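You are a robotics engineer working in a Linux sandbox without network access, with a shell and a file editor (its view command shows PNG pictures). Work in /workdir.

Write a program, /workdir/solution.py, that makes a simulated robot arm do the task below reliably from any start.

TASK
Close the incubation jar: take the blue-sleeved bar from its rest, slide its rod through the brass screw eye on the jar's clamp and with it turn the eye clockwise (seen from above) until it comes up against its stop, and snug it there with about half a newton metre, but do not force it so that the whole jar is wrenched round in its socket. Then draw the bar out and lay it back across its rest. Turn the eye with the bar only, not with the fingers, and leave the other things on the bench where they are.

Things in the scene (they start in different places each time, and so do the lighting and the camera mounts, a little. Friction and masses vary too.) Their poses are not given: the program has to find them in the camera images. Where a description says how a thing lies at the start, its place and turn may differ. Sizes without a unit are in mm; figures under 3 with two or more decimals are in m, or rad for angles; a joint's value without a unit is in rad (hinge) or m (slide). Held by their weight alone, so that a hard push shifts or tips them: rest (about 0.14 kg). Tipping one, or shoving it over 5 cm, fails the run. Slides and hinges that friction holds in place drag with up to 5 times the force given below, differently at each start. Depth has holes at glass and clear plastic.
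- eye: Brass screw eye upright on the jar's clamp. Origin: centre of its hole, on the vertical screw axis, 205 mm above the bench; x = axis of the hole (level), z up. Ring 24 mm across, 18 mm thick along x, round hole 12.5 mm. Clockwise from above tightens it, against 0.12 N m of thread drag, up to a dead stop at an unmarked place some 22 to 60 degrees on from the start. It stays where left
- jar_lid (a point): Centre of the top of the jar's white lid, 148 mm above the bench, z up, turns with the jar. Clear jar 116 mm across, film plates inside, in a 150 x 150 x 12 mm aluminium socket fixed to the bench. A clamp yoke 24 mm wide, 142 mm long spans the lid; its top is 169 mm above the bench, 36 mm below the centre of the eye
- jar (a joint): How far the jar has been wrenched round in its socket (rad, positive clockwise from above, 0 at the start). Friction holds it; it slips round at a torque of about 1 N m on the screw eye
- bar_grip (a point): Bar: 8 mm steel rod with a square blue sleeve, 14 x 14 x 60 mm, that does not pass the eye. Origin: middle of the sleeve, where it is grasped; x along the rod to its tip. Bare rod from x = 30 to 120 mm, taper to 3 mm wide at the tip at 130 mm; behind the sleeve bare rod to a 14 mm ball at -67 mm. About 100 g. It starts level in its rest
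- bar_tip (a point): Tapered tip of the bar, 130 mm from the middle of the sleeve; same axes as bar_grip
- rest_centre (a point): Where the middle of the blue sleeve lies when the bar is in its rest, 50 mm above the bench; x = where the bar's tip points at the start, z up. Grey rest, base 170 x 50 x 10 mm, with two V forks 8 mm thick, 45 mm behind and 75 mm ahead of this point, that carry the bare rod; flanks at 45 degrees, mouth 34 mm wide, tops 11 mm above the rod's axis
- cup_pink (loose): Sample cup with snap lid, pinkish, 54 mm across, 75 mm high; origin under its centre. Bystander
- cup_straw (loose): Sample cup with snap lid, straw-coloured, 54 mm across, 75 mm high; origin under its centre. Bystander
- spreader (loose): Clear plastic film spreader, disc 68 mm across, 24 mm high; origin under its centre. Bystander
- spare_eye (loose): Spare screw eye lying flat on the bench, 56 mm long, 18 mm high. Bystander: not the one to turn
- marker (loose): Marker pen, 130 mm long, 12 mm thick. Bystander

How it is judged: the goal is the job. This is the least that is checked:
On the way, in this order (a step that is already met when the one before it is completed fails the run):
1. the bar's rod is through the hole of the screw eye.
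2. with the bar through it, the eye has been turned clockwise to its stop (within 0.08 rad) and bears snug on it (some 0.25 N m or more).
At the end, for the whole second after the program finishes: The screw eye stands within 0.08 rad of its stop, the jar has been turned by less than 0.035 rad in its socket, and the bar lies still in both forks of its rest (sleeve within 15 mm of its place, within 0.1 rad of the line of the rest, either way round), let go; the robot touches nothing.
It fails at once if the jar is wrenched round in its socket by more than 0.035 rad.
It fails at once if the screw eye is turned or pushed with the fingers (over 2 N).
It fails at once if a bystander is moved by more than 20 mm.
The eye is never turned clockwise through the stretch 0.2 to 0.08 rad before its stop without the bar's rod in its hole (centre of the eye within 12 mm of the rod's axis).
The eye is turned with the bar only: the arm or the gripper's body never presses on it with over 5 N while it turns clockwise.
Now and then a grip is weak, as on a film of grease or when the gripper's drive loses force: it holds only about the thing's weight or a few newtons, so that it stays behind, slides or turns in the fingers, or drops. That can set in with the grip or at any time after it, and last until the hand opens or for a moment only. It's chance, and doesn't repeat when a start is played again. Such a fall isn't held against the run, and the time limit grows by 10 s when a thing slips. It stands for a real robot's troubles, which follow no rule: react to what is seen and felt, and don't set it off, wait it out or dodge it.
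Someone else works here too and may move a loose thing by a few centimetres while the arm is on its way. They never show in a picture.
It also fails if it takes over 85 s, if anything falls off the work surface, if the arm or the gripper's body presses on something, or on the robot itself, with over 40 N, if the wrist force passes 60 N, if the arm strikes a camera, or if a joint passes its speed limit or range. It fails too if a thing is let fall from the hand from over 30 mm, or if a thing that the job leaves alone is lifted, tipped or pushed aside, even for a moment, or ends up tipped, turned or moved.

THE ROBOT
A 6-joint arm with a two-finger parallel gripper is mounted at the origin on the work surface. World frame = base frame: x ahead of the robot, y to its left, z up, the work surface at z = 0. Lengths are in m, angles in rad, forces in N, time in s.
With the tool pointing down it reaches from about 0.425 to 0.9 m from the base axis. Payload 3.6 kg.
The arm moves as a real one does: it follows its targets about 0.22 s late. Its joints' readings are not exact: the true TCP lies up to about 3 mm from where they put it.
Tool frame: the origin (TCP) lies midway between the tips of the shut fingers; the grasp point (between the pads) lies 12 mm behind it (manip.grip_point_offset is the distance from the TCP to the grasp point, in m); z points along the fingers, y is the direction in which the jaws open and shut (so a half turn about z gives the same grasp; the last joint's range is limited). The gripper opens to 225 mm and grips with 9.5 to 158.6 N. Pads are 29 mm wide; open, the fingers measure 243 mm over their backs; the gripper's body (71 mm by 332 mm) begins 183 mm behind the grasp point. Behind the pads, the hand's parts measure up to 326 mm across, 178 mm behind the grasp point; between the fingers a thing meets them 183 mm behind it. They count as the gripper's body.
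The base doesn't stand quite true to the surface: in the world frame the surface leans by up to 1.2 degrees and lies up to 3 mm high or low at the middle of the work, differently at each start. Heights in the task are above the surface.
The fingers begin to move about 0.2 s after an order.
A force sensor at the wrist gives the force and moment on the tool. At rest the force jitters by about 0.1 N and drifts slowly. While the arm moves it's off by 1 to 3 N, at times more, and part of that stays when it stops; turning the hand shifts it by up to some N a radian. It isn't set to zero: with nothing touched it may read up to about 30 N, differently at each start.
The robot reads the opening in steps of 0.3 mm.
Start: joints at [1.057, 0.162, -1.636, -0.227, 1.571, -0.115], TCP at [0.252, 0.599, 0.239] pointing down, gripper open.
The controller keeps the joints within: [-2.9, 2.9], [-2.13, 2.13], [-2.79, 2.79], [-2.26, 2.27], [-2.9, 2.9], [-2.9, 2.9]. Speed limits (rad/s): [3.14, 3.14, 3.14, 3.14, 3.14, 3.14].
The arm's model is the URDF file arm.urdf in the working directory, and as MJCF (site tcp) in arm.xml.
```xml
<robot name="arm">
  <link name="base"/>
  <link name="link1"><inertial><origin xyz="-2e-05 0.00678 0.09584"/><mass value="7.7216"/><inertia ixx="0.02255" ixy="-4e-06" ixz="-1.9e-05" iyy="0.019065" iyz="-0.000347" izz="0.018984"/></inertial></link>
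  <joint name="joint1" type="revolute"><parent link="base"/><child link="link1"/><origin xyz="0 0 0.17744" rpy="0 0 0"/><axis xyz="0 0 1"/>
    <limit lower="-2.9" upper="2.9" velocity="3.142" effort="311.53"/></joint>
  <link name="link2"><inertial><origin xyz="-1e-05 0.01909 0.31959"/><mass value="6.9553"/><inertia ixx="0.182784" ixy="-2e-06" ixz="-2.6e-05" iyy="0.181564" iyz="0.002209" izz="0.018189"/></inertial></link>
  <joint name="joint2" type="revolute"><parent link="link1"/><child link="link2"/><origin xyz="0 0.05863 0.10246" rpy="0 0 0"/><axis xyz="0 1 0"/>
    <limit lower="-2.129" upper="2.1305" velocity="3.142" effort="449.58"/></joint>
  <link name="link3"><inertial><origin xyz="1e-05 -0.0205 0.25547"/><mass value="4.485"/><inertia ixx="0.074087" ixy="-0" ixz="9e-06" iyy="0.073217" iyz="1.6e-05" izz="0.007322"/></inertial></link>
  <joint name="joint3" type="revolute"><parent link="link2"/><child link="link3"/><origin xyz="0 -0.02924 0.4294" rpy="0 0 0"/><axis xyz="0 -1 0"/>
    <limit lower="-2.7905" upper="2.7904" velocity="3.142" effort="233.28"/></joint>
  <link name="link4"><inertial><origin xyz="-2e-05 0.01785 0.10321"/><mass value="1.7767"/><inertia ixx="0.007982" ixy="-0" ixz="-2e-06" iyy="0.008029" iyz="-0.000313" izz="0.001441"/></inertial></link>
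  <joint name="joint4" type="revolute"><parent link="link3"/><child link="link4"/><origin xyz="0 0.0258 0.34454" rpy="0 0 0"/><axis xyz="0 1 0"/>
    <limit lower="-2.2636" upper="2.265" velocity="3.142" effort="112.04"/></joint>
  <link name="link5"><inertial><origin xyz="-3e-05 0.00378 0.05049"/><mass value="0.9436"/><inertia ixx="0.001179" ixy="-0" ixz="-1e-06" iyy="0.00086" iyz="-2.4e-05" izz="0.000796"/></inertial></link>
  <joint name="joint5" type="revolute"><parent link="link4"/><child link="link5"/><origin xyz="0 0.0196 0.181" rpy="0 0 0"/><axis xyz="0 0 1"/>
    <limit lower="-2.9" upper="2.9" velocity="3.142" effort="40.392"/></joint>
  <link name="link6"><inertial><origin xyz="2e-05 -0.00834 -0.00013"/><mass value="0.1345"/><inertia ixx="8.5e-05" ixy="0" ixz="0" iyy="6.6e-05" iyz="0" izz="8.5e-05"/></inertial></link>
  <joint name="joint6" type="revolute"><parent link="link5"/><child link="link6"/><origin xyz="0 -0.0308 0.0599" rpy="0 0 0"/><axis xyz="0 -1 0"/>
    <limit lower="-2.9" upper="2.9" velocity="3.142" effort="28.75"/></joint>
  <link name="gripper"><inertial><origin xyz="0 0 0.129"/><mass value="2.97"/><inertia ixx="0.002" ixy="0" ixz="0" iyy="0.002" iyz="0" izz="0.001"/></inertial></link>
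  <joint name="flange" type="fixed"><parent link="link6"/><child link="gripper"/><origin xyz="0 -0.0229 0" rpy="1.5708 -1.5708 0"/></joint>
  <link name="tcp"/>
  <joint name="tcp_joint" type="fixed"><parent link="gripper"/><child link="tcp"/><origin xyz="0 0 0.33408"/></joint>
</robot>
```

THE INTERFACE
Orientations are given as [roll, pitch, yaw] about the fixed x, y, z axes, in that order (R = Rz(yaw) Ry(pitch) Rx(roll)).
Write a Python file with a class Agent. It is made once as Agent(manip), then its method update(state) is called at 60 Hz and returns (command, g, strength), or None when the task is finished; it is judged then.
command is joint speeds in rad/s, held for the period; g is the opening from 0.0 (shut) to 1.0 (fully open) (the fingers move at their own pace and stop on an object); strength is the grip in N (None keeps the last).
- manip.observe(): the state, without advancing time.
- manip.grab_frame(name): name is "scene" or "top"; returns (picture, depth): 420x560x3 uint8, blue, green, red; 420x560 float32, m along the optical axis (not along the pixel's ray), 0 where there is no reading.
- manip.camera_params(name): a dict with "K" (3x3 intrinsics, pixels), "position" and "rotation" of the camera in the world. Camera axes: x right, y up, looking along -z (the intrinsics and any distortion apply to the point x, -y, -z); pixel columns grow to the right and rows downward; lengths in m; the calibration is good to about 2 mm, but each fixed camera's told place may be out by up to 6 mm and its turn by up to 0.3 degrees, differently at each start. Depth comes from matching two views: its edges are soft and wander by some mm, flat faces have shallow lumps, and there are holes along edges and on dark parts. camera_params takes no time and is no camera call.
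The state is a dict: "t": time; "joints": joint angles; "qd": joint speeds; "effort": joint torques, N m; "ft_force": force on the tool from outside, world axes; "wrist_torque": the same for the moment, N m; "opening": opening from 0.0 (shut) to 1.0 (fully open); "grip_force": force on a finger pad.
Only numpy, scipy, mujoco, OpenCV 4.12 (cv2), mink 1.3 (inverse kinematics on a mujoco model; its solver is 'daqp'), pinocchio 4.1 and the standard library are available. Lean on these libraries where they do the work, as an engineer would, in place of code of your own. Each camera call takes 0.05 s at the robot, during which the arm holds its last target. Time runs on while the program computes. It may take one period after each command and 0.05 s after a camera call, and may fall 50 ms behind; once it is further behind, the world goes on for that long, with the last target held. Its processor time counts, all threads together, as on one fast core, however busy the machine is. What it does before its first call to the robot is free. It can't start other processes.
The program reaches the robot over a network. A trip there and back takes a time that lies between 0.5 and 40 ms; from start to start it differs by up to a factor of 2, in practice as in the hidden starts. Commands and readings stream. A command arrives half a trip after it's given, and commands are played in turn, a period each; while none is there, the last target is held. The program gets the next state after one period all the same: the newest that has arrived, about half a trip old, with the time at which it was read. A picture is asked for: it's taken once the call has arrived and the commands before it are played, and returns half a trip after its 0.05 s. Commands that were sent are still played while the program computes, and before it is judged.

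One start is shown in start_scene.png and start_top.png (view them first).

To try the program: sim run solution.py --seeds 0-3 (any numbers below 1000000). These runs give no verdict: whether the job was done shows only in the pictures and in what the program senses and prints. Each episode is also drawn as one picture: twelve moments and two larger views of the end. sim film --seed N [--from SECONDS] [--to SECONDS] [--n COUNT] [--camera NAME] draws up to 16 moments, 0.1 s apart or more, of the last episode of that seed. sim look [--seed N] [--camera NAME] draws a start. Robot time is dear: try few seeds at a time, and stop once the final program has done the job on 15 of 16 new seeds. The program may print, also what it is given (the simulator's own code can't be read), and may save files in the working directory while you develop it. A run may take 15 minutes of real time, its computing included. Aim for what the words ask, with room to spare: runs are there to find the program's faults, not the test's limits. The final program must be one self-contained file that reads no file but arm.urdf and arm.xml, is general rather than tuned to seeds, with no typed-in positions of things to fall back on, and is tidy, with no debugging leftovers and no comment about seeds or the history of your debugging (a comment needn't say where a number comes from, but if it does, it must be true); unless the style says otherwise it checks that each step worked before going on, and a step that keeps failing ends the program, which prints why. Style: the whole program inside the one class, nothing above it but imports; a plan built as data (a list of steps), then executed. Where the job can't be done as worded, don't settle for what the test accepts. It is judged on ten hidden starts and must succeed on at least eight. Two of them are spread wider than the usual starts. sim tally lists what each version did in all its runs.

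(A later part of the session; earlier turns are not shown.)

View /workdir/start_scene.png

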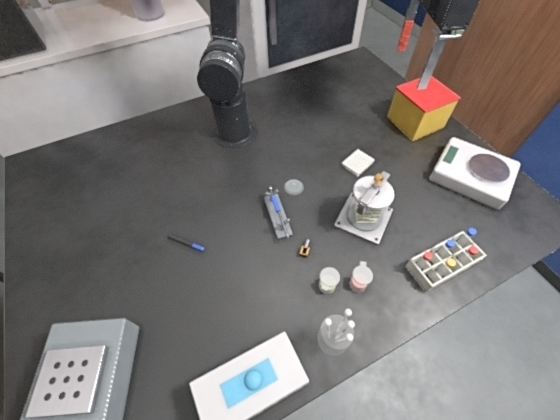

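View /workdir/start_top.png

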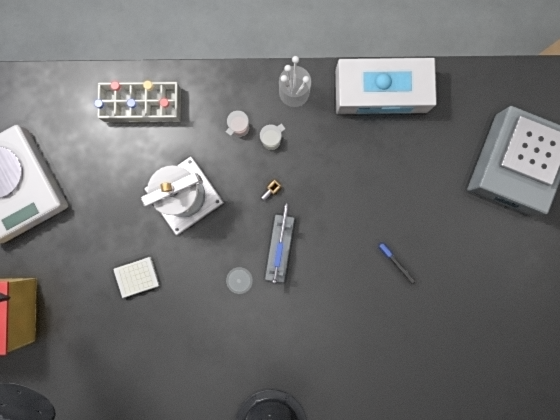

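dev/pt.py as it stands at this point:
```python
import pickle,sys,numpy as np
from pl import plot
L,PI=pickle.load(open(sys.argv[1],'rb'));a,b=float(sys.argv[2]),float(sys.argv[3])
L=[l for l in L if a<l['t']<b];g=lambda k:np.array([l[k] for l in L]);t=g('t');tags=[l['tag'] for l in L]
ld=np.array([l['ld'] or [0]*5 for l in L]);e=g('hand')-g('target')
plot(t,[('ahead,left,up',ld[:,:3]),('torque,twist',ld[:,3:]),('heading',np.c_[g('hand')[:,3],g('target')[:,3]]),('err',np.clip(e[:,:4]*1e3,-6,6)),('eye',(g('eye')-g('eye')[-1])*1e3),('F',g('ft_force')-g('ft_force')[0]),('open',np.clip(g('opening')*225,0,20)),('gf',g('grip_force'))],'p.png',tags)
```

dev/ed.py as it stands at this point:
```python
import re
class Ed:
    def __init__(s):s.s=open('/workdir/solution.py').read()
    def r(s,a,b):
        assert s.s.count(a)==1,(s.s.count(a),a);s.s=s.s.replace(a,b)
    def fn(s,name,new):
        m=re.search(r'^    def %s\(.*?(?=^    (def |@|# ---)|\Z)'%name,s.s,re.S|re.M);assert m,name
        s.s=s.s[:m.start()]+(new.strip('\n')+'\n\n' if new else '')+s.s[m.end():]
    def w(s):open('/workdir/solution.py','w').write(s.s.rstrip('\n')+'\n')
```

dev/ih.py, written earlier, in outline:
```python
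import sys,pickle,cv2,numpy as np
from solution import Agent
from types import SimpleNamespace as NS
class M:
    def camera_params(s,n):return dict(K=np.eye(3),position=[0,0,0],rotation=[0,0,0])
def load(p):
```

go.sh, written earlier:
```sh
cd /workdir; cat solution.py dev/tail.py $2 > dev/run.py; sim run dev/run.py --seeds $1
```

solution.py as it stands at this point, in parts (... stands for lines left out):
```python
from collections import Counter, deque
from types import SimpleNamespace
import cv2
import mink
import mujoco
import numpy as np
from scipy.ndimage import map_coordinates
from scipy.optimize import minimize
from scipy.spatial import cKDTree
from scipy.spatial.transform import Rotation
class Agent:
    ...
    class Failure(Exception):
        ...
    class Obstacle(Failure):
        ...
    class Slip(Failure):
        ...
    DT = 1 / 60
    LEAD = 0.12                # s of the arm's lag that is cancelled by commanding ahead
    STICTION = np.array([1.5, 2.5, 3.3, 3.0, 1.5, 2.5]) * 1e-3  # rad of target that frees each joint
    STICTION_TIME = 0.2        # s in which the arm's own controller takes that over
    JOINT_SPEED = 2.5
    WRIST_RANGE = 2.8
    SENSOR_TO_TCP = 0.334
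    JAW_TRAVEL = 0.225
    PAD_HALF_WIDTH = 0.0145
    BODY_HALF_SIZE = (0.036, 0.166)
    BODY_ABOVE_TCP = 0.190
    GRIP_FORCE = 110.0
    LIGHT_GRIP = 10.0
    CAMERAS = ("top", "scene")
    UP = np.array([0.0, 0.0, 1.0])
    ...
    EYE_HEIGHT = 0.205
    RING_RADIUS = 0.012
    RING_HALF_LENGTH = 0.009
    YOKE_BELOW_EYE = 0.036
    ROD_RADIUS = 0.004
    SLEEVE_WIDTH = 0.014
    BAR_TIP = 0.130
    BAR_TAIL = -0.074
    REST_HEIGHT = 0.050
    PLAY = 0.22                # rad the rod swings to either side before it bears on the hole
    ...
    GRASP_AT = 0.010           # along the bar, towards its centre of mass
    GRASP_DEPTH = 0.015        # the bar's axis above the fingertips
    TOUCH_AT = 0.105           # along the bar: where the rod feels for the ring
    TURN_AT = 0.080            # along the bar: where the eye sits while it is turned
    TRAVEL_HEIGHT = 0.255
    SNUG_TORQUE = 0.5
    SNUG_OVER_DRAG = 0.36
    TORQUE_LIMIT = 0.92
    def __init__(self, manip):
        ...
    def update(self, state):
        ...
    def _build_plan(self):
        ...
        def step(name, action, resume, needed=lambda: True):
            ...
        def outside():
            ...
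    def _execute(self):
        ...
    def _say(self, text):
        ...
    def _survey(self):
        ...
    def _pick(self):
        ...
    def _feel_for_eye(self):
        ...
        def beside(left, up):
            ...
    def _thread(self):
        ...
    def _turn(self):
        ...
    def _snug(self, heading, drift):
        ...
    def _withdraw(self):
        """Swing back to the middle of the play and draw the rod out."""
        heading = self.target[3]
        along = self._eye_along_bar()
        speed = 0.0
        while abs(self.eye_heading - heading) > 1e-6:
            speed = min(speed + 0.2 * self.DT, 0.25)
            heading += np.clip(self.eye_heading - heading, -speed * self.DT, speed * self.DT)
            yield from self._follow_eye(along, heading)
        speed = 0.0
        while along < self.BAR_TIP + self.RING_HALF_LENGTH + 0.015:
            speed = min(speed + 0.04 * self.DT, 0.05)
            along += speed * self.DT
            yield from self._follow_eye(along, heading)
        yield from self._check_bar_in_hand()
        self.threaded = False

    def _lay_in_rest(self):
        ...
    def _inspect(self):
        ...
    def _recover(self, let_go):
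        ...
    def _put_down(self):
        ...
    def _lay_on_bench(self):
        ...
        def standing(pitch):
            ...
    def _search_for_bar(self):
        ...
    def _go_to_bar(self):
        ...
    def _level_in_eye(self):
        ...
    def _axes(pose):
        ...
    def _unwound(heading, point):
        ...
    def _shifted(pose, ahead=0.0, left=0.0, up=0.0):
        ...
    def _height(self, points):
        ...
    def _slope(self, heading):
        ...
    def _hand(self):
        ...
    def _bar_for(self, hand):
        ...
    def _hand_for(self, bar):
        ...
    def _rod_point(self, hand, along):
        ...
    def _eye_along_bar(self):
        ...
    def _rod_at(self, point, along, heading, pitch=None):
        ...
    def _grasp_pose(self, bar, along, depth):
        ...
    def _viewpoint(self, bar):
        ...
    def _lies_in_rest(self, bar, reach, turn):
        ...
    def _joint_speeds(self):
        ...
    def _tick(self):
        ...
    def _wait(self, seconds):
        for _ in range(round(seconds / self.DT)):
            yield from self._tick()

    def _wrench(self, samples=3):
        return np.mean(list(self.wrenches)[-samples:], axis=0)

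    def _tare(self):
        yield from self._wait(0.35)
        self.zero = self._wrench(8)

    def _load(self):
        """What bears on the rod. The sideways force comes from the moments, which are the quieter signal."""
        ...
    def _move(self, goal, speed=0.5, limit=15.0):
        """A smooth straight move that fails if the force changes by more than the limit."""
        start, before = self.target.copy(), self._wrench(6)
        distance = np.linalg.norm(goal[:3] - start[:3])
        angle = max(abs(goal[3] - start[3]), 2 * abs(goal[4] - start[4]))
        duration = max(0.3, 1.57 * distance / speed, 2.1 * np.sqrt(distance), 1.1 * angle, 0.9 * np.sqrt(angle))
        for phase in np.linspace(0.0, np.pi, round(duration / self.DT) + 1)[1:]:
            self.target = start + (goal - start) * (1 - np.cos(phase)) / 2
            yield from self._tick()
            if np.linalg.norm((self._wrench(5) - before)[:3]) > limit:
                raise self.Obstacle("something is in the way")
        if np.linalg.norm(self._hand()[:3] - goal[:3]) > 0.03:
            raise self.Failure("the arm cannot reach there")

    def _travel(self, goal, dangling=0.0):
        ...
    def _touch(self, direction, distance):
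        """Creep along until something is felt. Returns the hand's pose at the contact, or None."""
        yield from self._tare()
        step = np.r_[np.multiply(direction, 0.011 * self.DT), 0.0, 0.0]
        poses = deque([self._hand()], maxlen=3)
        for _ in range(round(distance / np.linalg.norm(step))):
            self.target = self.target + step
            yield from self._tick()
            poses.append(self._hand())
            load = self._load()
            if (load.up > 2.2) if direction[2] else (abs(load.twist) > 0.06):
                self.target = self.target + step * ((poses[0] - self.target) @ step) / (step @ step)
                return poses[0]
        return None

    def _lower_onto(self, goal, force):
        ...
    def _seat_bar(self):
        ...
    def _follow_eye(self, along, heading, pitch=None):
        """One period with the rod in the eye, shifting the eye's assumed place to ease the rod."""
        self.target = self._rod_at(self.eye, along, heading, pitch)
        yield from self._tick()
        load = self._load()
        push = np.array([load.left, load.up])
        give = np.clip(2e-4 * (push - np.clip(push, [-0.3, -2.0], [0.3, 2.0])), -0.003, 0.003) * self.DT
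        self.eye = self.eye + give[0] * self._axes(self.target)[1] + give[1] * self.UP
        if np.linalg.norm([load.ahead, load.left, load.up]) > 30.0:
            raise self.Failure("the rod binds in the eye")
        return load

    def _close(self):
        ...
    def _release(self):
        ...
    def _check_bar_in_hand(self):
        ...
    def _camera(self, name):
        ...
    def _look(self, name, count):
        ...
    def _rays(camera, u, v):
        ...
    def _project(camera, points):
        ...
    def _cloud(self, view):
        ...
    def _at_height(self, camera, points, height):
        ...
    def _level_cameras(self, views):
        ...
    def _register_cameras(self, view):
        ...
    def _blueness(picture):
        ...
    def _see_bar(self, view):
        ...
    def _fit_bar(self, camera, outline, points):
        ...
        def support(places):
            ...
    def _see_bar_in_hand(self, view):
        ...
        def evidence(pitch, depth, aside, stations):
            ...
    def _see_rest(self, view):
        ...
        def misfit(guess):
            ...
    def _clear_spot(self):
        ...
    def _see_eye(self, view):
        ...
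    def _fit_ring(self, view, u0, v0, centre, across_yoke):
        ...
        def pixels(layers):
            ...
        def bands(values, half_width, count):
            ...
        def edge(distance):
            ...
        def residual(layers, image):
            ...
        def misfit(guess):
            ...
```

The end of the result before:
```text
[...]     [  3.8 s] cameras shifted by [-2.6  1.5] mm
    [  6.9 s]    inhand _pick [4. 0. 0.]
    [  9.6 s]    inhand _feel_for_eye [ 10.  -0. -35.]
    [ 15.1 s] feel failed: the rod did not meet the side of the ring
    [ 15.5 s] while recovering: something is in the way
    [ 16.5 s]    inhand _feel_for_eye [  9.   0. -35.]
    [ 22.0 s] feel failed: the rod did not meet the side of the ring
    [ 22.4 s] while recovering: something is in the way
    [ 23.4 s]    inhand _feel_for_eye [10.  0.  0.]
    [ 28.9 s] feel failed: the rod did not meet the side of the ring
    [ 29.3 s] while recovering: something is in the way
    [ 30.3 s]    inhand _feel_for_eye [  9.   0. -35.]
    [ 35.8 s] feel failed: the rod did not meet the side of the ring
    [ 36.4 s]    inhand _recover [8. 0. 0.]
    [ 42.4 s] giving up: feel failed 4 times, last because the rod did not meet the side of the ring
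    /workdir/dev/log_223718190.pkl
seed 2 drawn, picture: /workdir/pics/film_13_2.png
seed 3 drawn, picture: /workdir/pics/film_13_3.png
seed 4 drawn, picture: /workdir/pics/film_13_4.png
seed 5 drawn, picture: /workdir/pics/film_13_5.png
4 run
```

```bash
cd /workdir/dev; python pt.py log_223722459.pkl 9 16; cp p.png p0.png;  python pt.py log_223718664.pkl 9 41
```

View /workdir/dev/p0.png

View /workdir/dev/p.png

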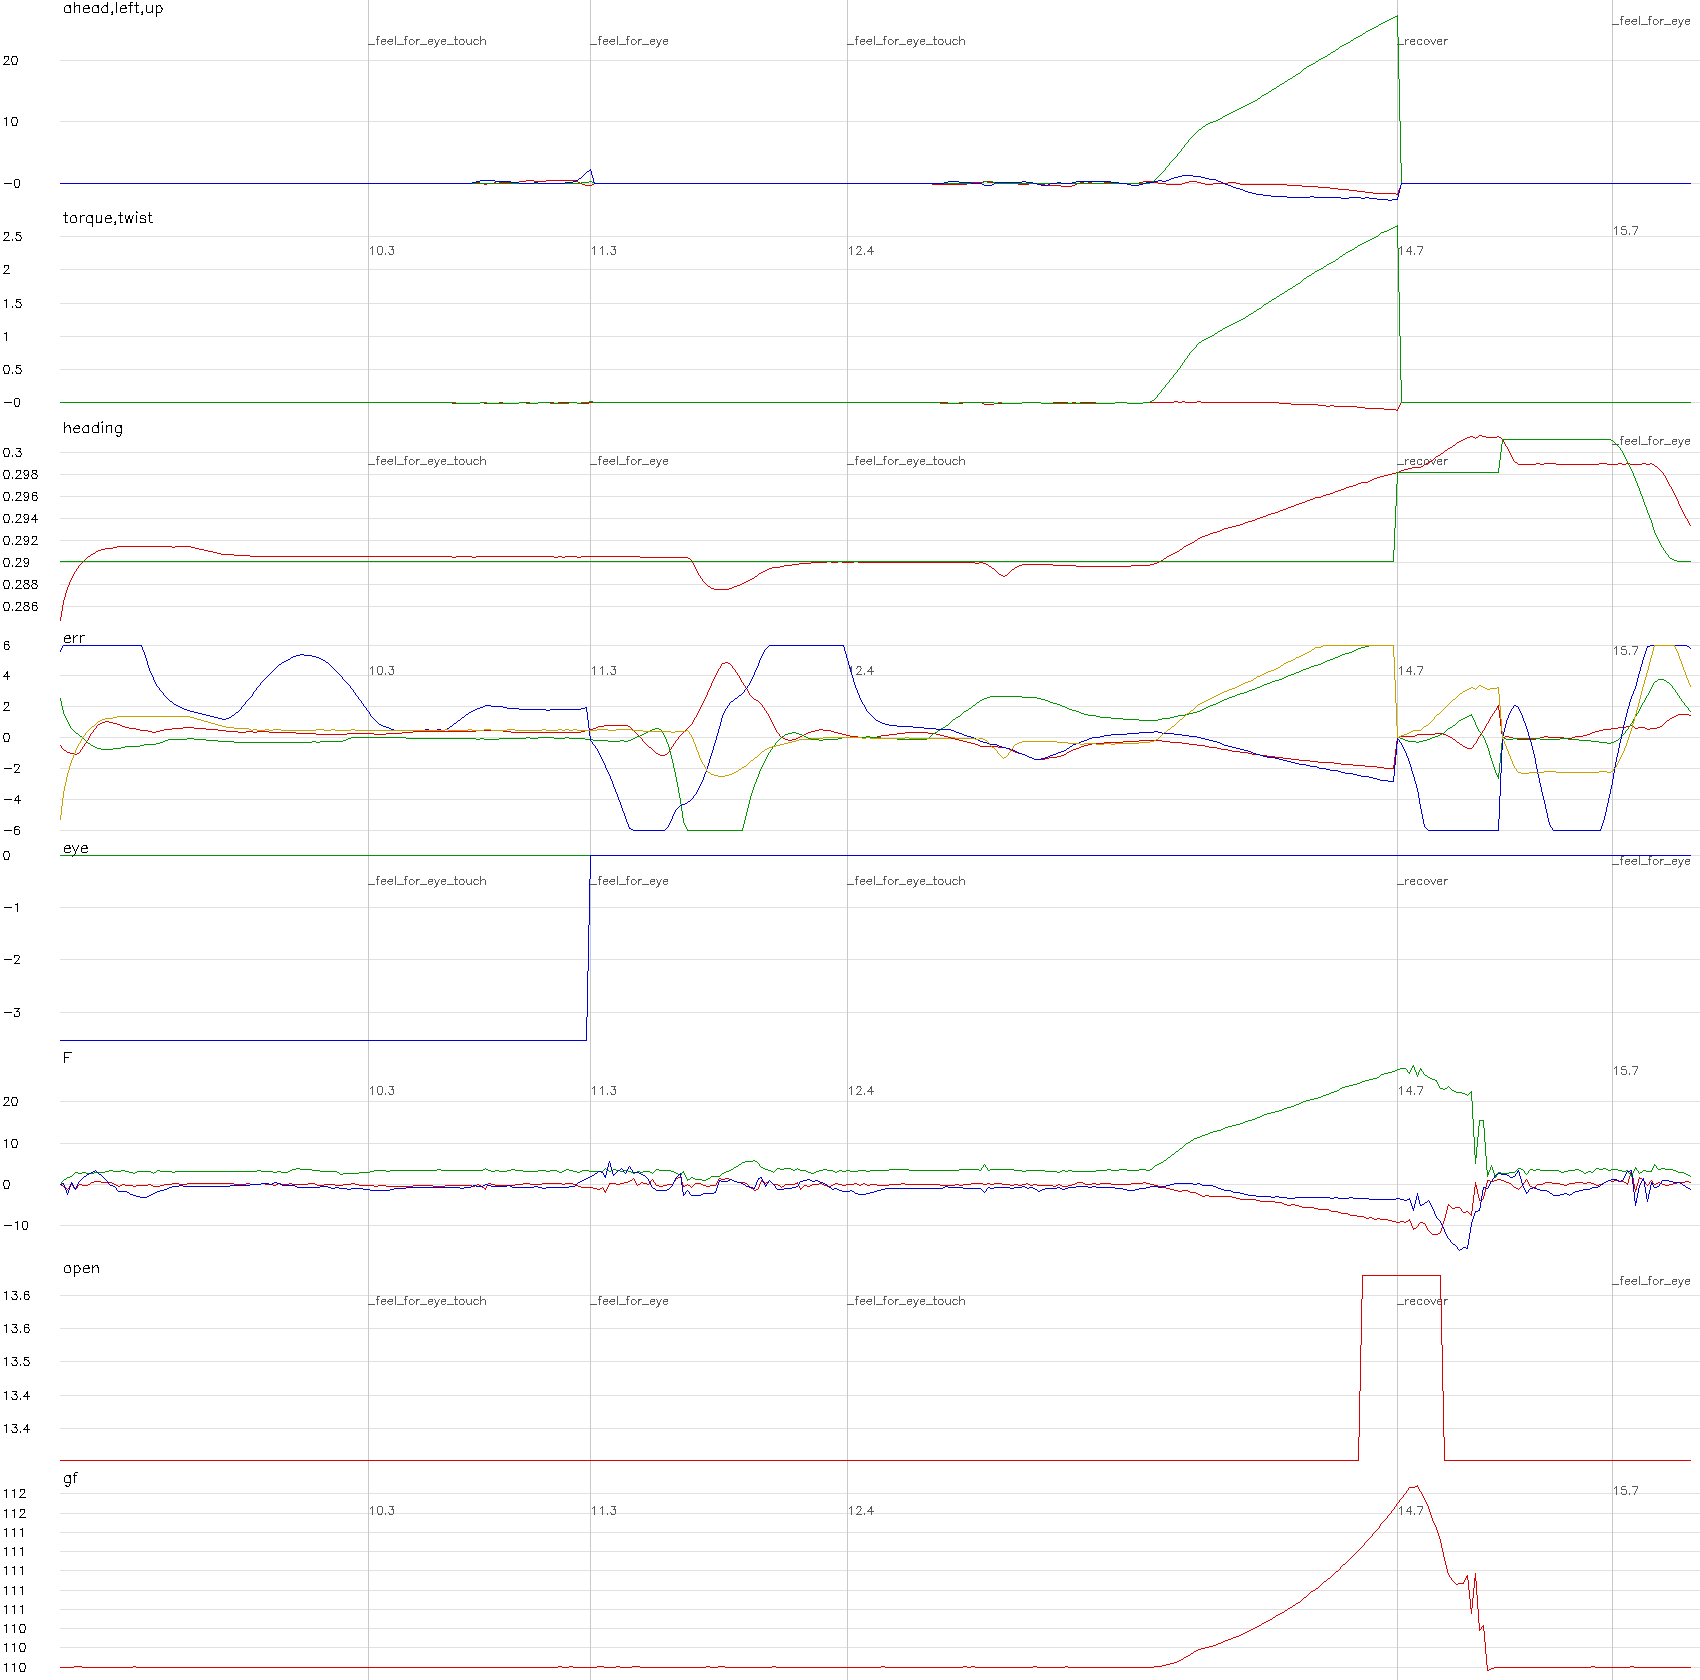

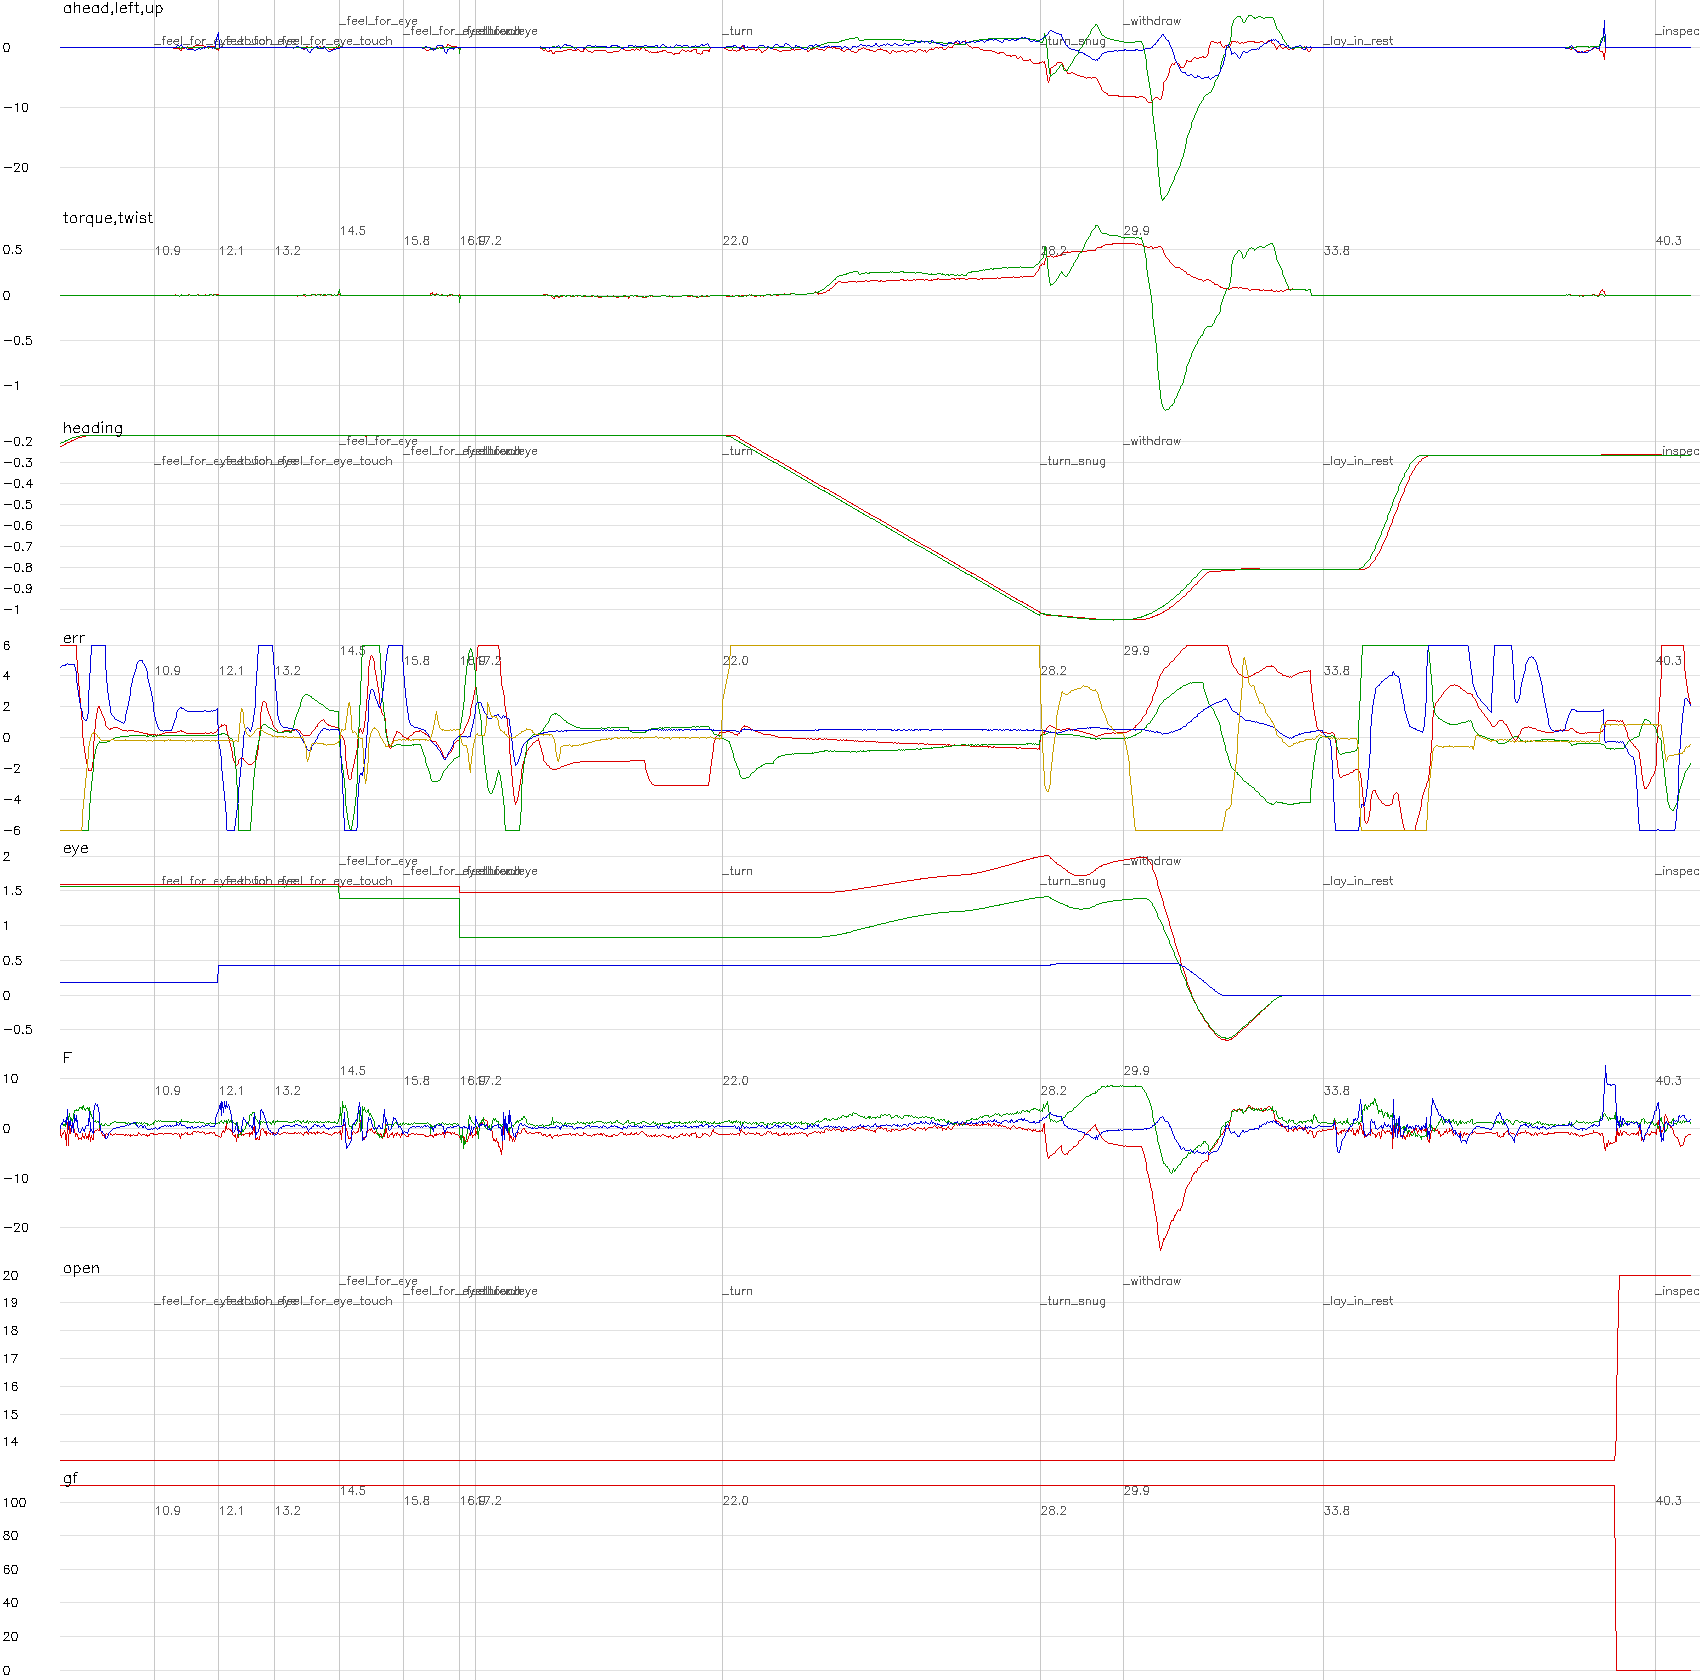

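```bash
cd /workdir/dev; cat > e3.py <<'E'
from ed import Ed
e=Ed()
e.r("""            if (load.up > 2.2) if direction[2] else (abs(load.twist) > 0.06):""","""            if load.up > 2.2 or abs(load.twist) > 0.06 or np.hypot(load.ahead, load.left) > 4.0:""")
e.r("np.clip(2e-4 * (push - np.clip(push, [-0.3, -2.0], [0.3, 2.0])), -0.003, 0.003)","np.clip([5e-4, 3e-4] * (push - np.clip(push, [-0.5, -2.0], [0.5, 2.0])), -0.006, 0.006)")
e.r("""            speed = min(speed + 0.2 * self.DT, 0.25)
""","""            speed = min(speed + 0.25 * self.DT, np.interp(abs(self._load().left), [2.0, 8.0], [0.25, 0.02]))
""")
e.r("""            if np.linalg.norm(self._hand()[:3] - goal[:3])""" if 0 else "    def _tare(self):","    def _tare(self):")
e.w()
E
python e3.py; cat > rg.py <<'E'
from ih import *
rows=[]
for f in sys.argv[1:]:
    for p in pickle.load(open('dev/'+f,'rb'))[1][2:3]:
        a,v=load(p);h=a._hand();Q=(a._cloud(v).reshape(-1,3)-h[:3])@a._axes(h).T*1e3
        Q=Q[(abs(Q[:,0])<40)&(abs(Q[:,1])<70)&(abs(Q[:,2]-55)<35)];g=np.full((400,560,3),255,np.uint8)
        for q in Q:cv2.circle(g,(int(280-4*q[1]),int(200-4*q[0])),1,(0,0,0),-1)
        w=p['st']['opening']*225/2
        for s in(1,-1):cv2.rectangle(g,(int(280+4*s*w),200-58),(int(280+4*s*(w+10.7)),258),(0,0,255))
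        c=a._axes(h)@(v.camera.position-h[:3]);c/=np.linalg.norm(c);cv2.line(g,(280,200),(int(280-200*c[1]),int(200-200*c[0])),(255,0,0))
        a.bar=a.rest.copy();a.eye=a.eye.copy();a._register_cameras(v);cv2.putText(g,f,(5,15),0,.5,(0,0,0));rows.append(g)
cv2.imwrite('dev/b.png',np.vstack([np.hstack(rows[i:i+3]) for i in range(0,len(rows),3)]))
E
python rg.py log_223521893.pkl log_223504701.pkl log_223718429.pkl log_223722459.pkl log_223718664.pkl log_223718190.pkl
```

View /workdir/dev/b.png

```text
[  4.5 s] cameras shifted by [-3.  -0.5] mm
[  3.8 s] cameras shifted by [ 0.4 -2. ] mm
[  3.7 s] cameras shifted by [-3.1  1.9] mm
[  4.5 s] cameras shifted by [2.7 0.3] mm
[  3.8 s] cameras shifted by [-2.6  1.5] mm
```

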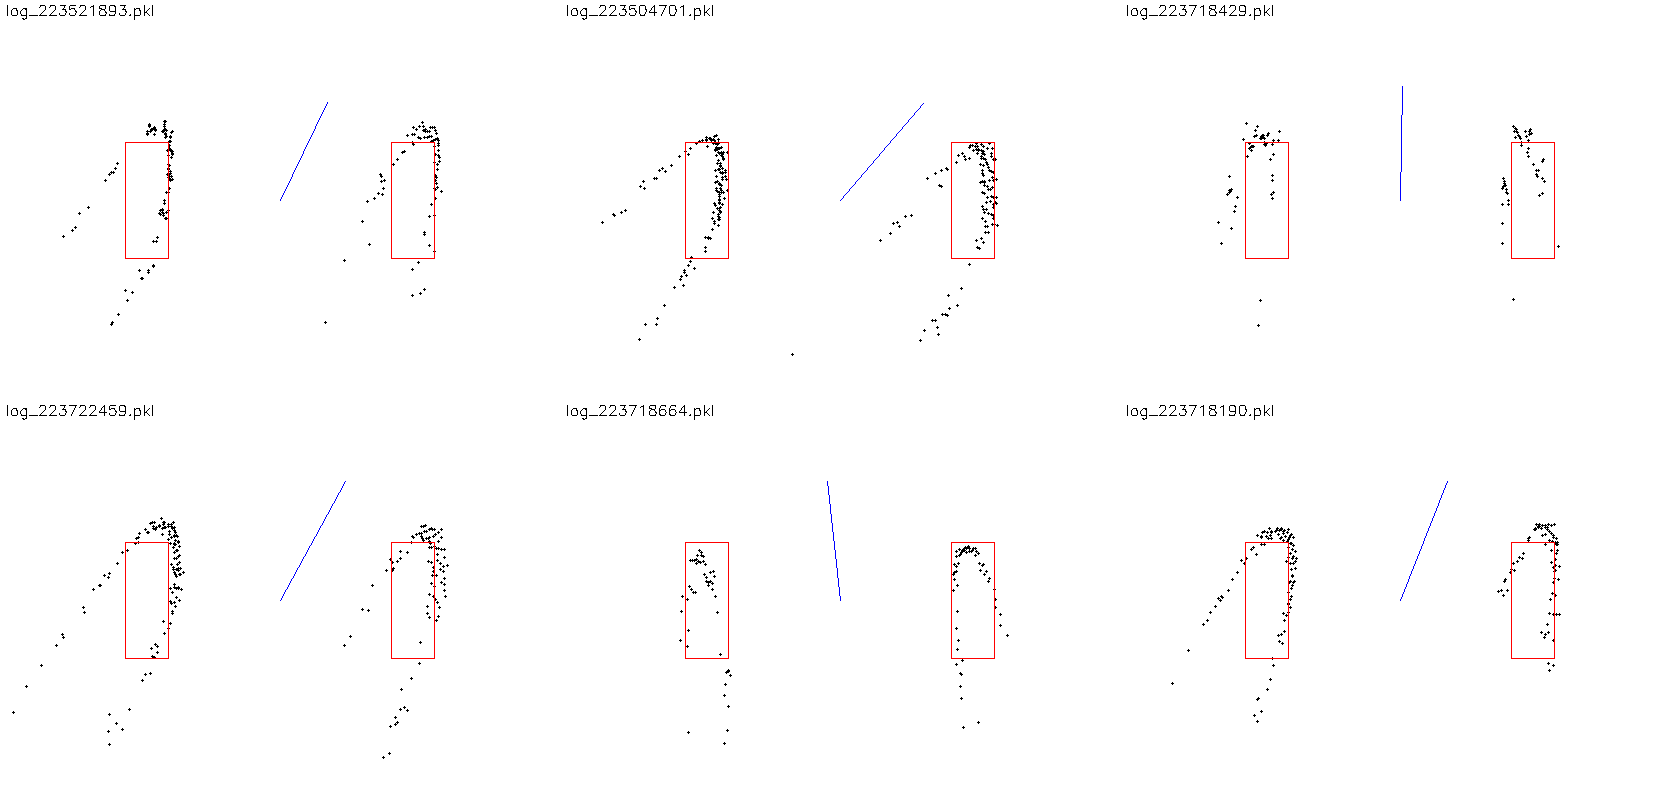

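```bash
cd /workdir/dev; cat > e4.py <<'E'
from ed import Ed
e=Ed()
e.fn('_viewpoint','''
    def _viewpoint(self, bar):
        """A pose near the bar in which the scene camera sees both the bar and the fingers."""
        towards = self.cameras["scene"].position[:2] - bar[:2]
        point = bar[:3] + np.r_[-0.04 * towards / np.linalg.norm(towards), 0.05]
        if np.linalg.norm(point[:2] - self.eye[:2]) < 0.11:
            point[2] = self.TRAVEL_HEIGHT
        heading = bar[3]
        aspect = heading - np.arctan2(towards[1], towards[0])
        if not self.registered and abs(aspect) < 0.5:    # two faces of each finger must show
            heading += np.copysign(0.5, aspect) - aspect
        return np.r_[point, self._within_wrist_range(heading, point), 0.0]

    def _within_wrist_range(self, heading, point):
        bearing = np.arctan2(point[1], point[0])
        return np.clip(heading, bearing - self.WRIST_RANGE, bearing + self.WRIST_RANGE)
''')
e.r("""        bearing = np.arctan2(bar[1], bar[0])
        heading = np.clip(bar[3], bearing - self.WRIST_RANGE, bearing + self.WRIST_RANGE)
""","""        heading = self._within_wrist_range(bar[3], bar)
""")
e.r("self.target[3]) > 0.3:","self.target[3]) > 0.6:")
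e.r("""        hand = self._hand()
        axes = self._axes(hand)
""","""        self.registered = True
        hand = self._hand()
        axes = self._axes(hand)
""")
e.r("""        self.registered = True
        self._say(f"cameras""","""        self._say(f"cameras""")
e.r("""        if score[best] < 40:
""","""        if score[best] < 30:
            self._say("the fingers are not seen clearly: trusting the cameras as they are")
""")
e.w()
E
python e4.py; bash go.sh 3,5,6-11 2>&1 | grep -v drawn
```

```text
seed 3: ran (43.02 s, 0.46 s of it while the program computed)
  peaks (forces smoothed over 0.04 s; joint_speed as a share of its limit): {'wrist_N': 12.38, 'joint_speed': 0.53}
  printed:
    [  0.0 s] bar at [ 0.477  0.218  0.048 -0.26 ], eye at [ 0.545 -0.094  0.204], hole 0.29 rad
    [  3.8 s] cameras shifted by [-3.3  1.4] mm
    [  6.8 s]    inhand _pick [6. 0. 0.]
    [  9.5 s]    inhand _feel_for_eye [3. 0. 0.]
    [ 16.6 s] ring felt 25.4 mm wide, -1.4 mm left of and -0.1 mm above where it was expected
    [ 21.5 s]    inhand _thread [7. 4. 0.]
    [ 21.5 s] the rod is through the eye
    [ 29.9 s] snug at 0.50 N m, against a thread drag of 0.13 N m
    [ 34.4 s]    inhand _withdraw [ -1.   0. -35.]
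    [ 37.2 s]    inhand _lay_in_rest [  4.   0. -35.]
    [ 41.5 s] done: the eye is snug and the bar is back in its rest
    /workdir/dev/log_223795446.pkl
seed 5: stopped at 85.00 s: out of time (85.0 s, 0.67 s of it while the program computed)
  peaks (forces smoothed over 0.04 s; joint_speed as a share of its limit): {'wrist_N': 17.72, 'joint_speed': 0.36}
  printed:
    [  0.0 s] bar at [ 0.532  0.14   0.052 -0.37 ], eye at [ 0.502 -0.176  0.202], hole -0.16 rad
    [  3.7 s] cameras shifted by [-1.7  1.5] mm
    [  6.8 s]    inhand _pick [4. 0. 0.]
    [  9.5 s]    inhand _feel_for_eye [10.  0.  0.]
    [ 16.5 s] ring felt 25.0 mm wide, 0.7 mm left of and -0.2 mm above where it was expected
    [ 21.3 s]    inhand _thread [ 9.  4. 35.]
    [ 21.3 s] the rod is through the eye
    [ 27.0 s] turn failed: the rod turns without taking the eye along
    [ 31.3 s]    inhand _recover [ 3. -4.  0.]
    [ 32.2 s]    inhand _feel_for_eye [6. 0. 0.]
    [ 38.9 s] ring felt 26.8 mm wide, 0.3 mm left of and 0.7 mm above where it was expected
    [ 43.8 s]    inhand _thread [8. 4. 0.]
    [ 43.8 s] the rod is through the eye
    [ 45.8 s] turn failed: the eye is jammed
    [ 50.1 s]    inhand _recover [  1.   1. -70.]
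    [ 51.0 s]    inhand _feel_for_eye [  7.   0. -35.]
    [ 57.8 s] ring felt 27.1 mm wide, -0.1 mm left of and 0.8 mm above where it was expected
    [ 62.6 s]    inhand _thread [ 7.  4. 35.]
    [ 62.6 s] the rod is through the eye
    [ 64.3 s] turn failed: the eye is jammed
    [ 69.1 s]    inhand _recover [  0.   1. -70.]
    [ 70.0 s]    inhand _feel_for_eye [  7.   0. -35.]
    [ 76.8 s] ring felt 27.2 mm wide, -0.8 mm left of and 0.9 mm above where it was expected
    [ 81.6 s]    inhand _thread [10.  4. 35.]
    [ 81.6 s] the rod is through the eye
    /workdir/dev/log_223818826.pkl
    [ 83.5 s] turn failed: the eye is jammed
    [ 83.8 s]    inhand _recover [4. 4. 0.]
seed 6: ran (41.21 s, 0.49 s of it while the program computed)
  peaks (forces smoothed over 0.04 s; joint_speed as a share of its limit): {'wrist_N': 11.92, 'joint_speed': 0.44}
  printed:
    [  0.0 s] bar at [ 0.523 -0.063  0.051 -0.126], eye at [0.65  0.26  0.205], hole -0.18 rad
    [  4.3 s] cameras shifted by [ 0.1 -0.5] mm
    [  7.3 s]    inhand _pick [ -2.   0. -35.]
    [ 10.1 s]    inhand _feel_for_eye [2. 0. 0.]
    [ 16.7 s] ring felt 26.1 mm wide, 1.7 mm left of and 0.4 mm above where it was expected
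    [ 21.6 s]    inhand _thread [5. 0. 0.]
    [ 21.6 s] the rod is through the eye
    [ 27.8 s] snug at 0.52 N m, against a thread drag of 0.12 N m
    [ 32.3 s]    inhand _withdraw [-8.  0.  0.]
    [ 35.4 s]    inhand _lay_in_rest [  2.   0. -35.]
    [ 39.7 s] done: the eye is snug and the bar is back in its rest
    /workdir/dev/log_223795104.pkl
seed 7: ran (43.62 s, 0.54 s of it while the program computed)
  peaks (forces smoothed over 0.04 s; joint_speed as a share of its limit): {'wrist_N': 11.34, 'joint_speed': 0.35}
  printed:
    [  0.0 s] bar at [0.498 0.138 0.053 0.25 ], eye at [ 0.519 -0.057  0.205], hole 0.14 rad
    [  3.7 s] cameras shifted by [-1.3 -0.9] mm
    [  6.7 s]    inhand _pick [  1.   0. -35.]
    [  9.2 s]    inhand _feel_for_eye [-3.  0.  0.]
    [ 16.2 s] ring felt 25.2 mm wide, -0.7 mm left of and 0.9 mm above where it was expected
    [ 21.1 s]    inhand _thread [  3.   4. -35.]
    [ 21.1 s] the rod is through the eye
    [ 30.5 s] snug at 0.52 N m, against a thread drag of 0.10 N m
    [ 35.1 s]    inhand _withdraw [ -6.   1. -70.]
    [ 37.9 s]    inhand _lay_in_rest [  0.   0. -35.]
    [ 42.1 s] done: the eye is snug and the bar is back in its rest
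    /workdir/dev/log_223797124.pkl
seed 8: ran (48.11 s, 0.55 s of it while the program computed)
  peaks (forces smoothed over 0.04 s; joint_speed as a share of its limit): {'wrist_N': 13.38, 'joint_speed': 0.39}
  printed:
    [  0.0 s] bar at [ 0.531 -0.176  0.05  -0.103], eye at [0.519 0.184 0.204], hole 0.80 rad
    [  4.8 s] cameras shifted by [-3.2  4.1] mm
    [  8.0 s]    inhand _pick [2. 0. 0.]
    [ 10.7 s]    inhand _feel_for_eye [  5.  -4. -35.]
    [ 17.6 s] ring felt 25.8 mm wide, -1.9 mm left of and 2.0 mm above where it was expected
    [ 22.4 s]    inhand _thread [-4.  0.  0.]
    [ 22.4 s] the rod is through the eye
    [ 33.9 s] snug at 0.51 N m, against a thread drag of 0.11 N m
    [ 39.2 s]    inhand _withdraw [ 5. -4.  0.]
    [ 42.3 s]    inhand _lay_in_rest [0. 0. 0.]
    [ 46.6 s] done: the eye is snug and the bar is back in its rest
    /workdir/dev/log_223827320.pkl
seed 9: ran (40.78 s, 0.52 s of it while the program computed)
  peaks (forces smoothed over 0.04 s; joint_speed as a share of its limit): {'wrist_N': 9.07, 'joint_speed': 0.33}
  printed:
    [  0.0 s] bar at [0.573 0.176 0.049 0.346], eye at [ 0.452 -0.031  0.206], hole 0.26 rad
    [  3.7 s] cameras shifted by [-4.4 -2.6] mm
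    [  6.7 s]    inhand _pick [ 6. -4.  0.]
    [  9.4 s]    inhand _feel_for_eye [  4.  -4. -35.]
    [ 16.0 s] ring felt 25.2 mm wide, 3.0 mm left of and 1.9 mm above where it was expected
    [ 20.9 s]    inhand _thread [ 0. -1. 70.]
    [ 20.9 s] the rod is through the eye
    [ 28.2 s] snug at 0.50 N m, against a thread drag of 0.14 N m
    [ 32.1 s]    inhand _withdraw [-10.  -3. -35.]
    [ 35.0 s]    inhand _lay_in_rest [  1.   0. -35.]
    [ 39.2 s] done: the eye is snug and the bar is back in its rest
    /workdir/dev/log_223824323.pkl
seed 10: stopped at 83.03 s: the program stopped with an error, or used up its computing time (83.03 s, 0.34 s of it while the program computed)
  peaks (forces smoothed over 0.04 s; joint_speed as a share of its limit): {'wrist_N': 15.28, 'joint_speed': 0.65}
  printed:
    Traceback (most recent call last):
      File "/workdir/dev/run.py", line 1030, in update
        s.dumped=1;fn='/workdir/dev/log_%d.pkl'%(_tm.time()*1000%1e9);print(fn);_pk.dump((s.log,s.pics),open(fn,'wb'))
                                                                                ~~~~~~~~^^^^^^^^^^^^^^^^^^^^^^^^^^^^^^
    OSError: [Errno 27] File too large
    [  0.0 s] bar at [ 0.452 -0.197  0.05   0.282], eye at [0.628 0.107 0.206], hole -0.12 rad
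    [  4.7 s] cameras shifted by [-4.2 -4.1] mm
    [  7.7 s]    inhand _pick [3. 0. 0.]
    [ 10.4 s]    inhand _feel_for_eye [  2.   0. -35.]
    [ 17.2 s] ring felt 25.3 mm wide, 2.6 mm left of and -0.6 mm above where it was expected
    [ 22.1 s]    inhand _thread [ 1. -1. 70.]
    [ 22.1 s] the rod is through the eye
    [ 27.7 s] turn failed: the rod turns without taking the eye along
    [ 32.3 s]    inhand _recover [-2. -4.  0.]
    [ 33.2 s]    inhand _feel_for_eye [12.  0.  0.]
    [ 33.2 s]    inhand _feel_for_eye [12.  0.  0.]
    [ 33.2 s] feel failed: the bar has slid 12 mm and turned 0.00 rad in the fingers
    [ 34.1 s]    inhand _recover [4. 0. 0.]
    [ 43.8 s]    inhand _pick [-4.  0.  0.]
    [ 46.6 s]    inhand _feel_for_eye [5. 0. 0.]
    [ 53.5 s] ring felt 25.4 mm wide, 1.6 mm left of and -0.0 mm above where it was expected
    [ 58.3 s]    inhand _thread [-12.  -3. 140.]
    [ 58.3 s]    inhand _thread [-12.  -3. 140.]
    [ 58.3 s] thread failed: the bar has slid -12 mm and turned 0.14 rad in the fingers
    [ 59.0 s]    inhand _recover [  2.  -1. 105.]
    [ 64.2 s] bar found at [ 0.551  0.161  0.18  -0.645  0.262]
    [ 73.8 s] turn failed: the eye is jammed
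    [ 78.4 s]    inhand _recover [  4.   0. -35.]
    [ 79.3 s]    inhand _feel_for_eye [14.  0.  0.]
    [ 79.3 s]    inhand _feel_for_eye [ 10.   4. -70.]
    /workdir/dev/log_223855311.pkl
seed 11: ran (47.16 s, 0.45 s of it while the program computed)
  peaks (forces smoothed over 0.04 s; joint_speed as a share of its limit): {'wrist_N': 12.69, 'joint_speed': 0.53}
  printed:
    [  0.0 s] bar at [ 0.392 -0.208  0.05  -0.303], eye at [0.533 0.257 0.202], hole 0.15 rad
    [  4.7 s] cameras shifted by [3.7 3.7] mm
    [  7.7 s]    inhand _pick [  0.   0. -35.]
    [ 10.7 s]    inhand _feel_for_eye [ -4.  -4. -35.]
    [ 17.8 s] ring felt 24.8 mm wide, -1.6 mm left of and 0.9 mm above where it was expected
    [ 22.6 s]    inhand _thread [1. 4. 0.]
    [ 22.6 s] the rod is through the eye
    [ 32.9 s] snug at 0.50 N m, against a thread drag of 0.09 N m
    [ 37.8 s]    inhand _withdraw [ -3.   0. -35.]
    [ 41.4 s]    inhand _lay_in_rest [2. 0. 0.]
    [ 45.6 s] done: the eye is snug and the bar is back in its rest
    /workdir/dev/log_223848101.pkl
8 run
```

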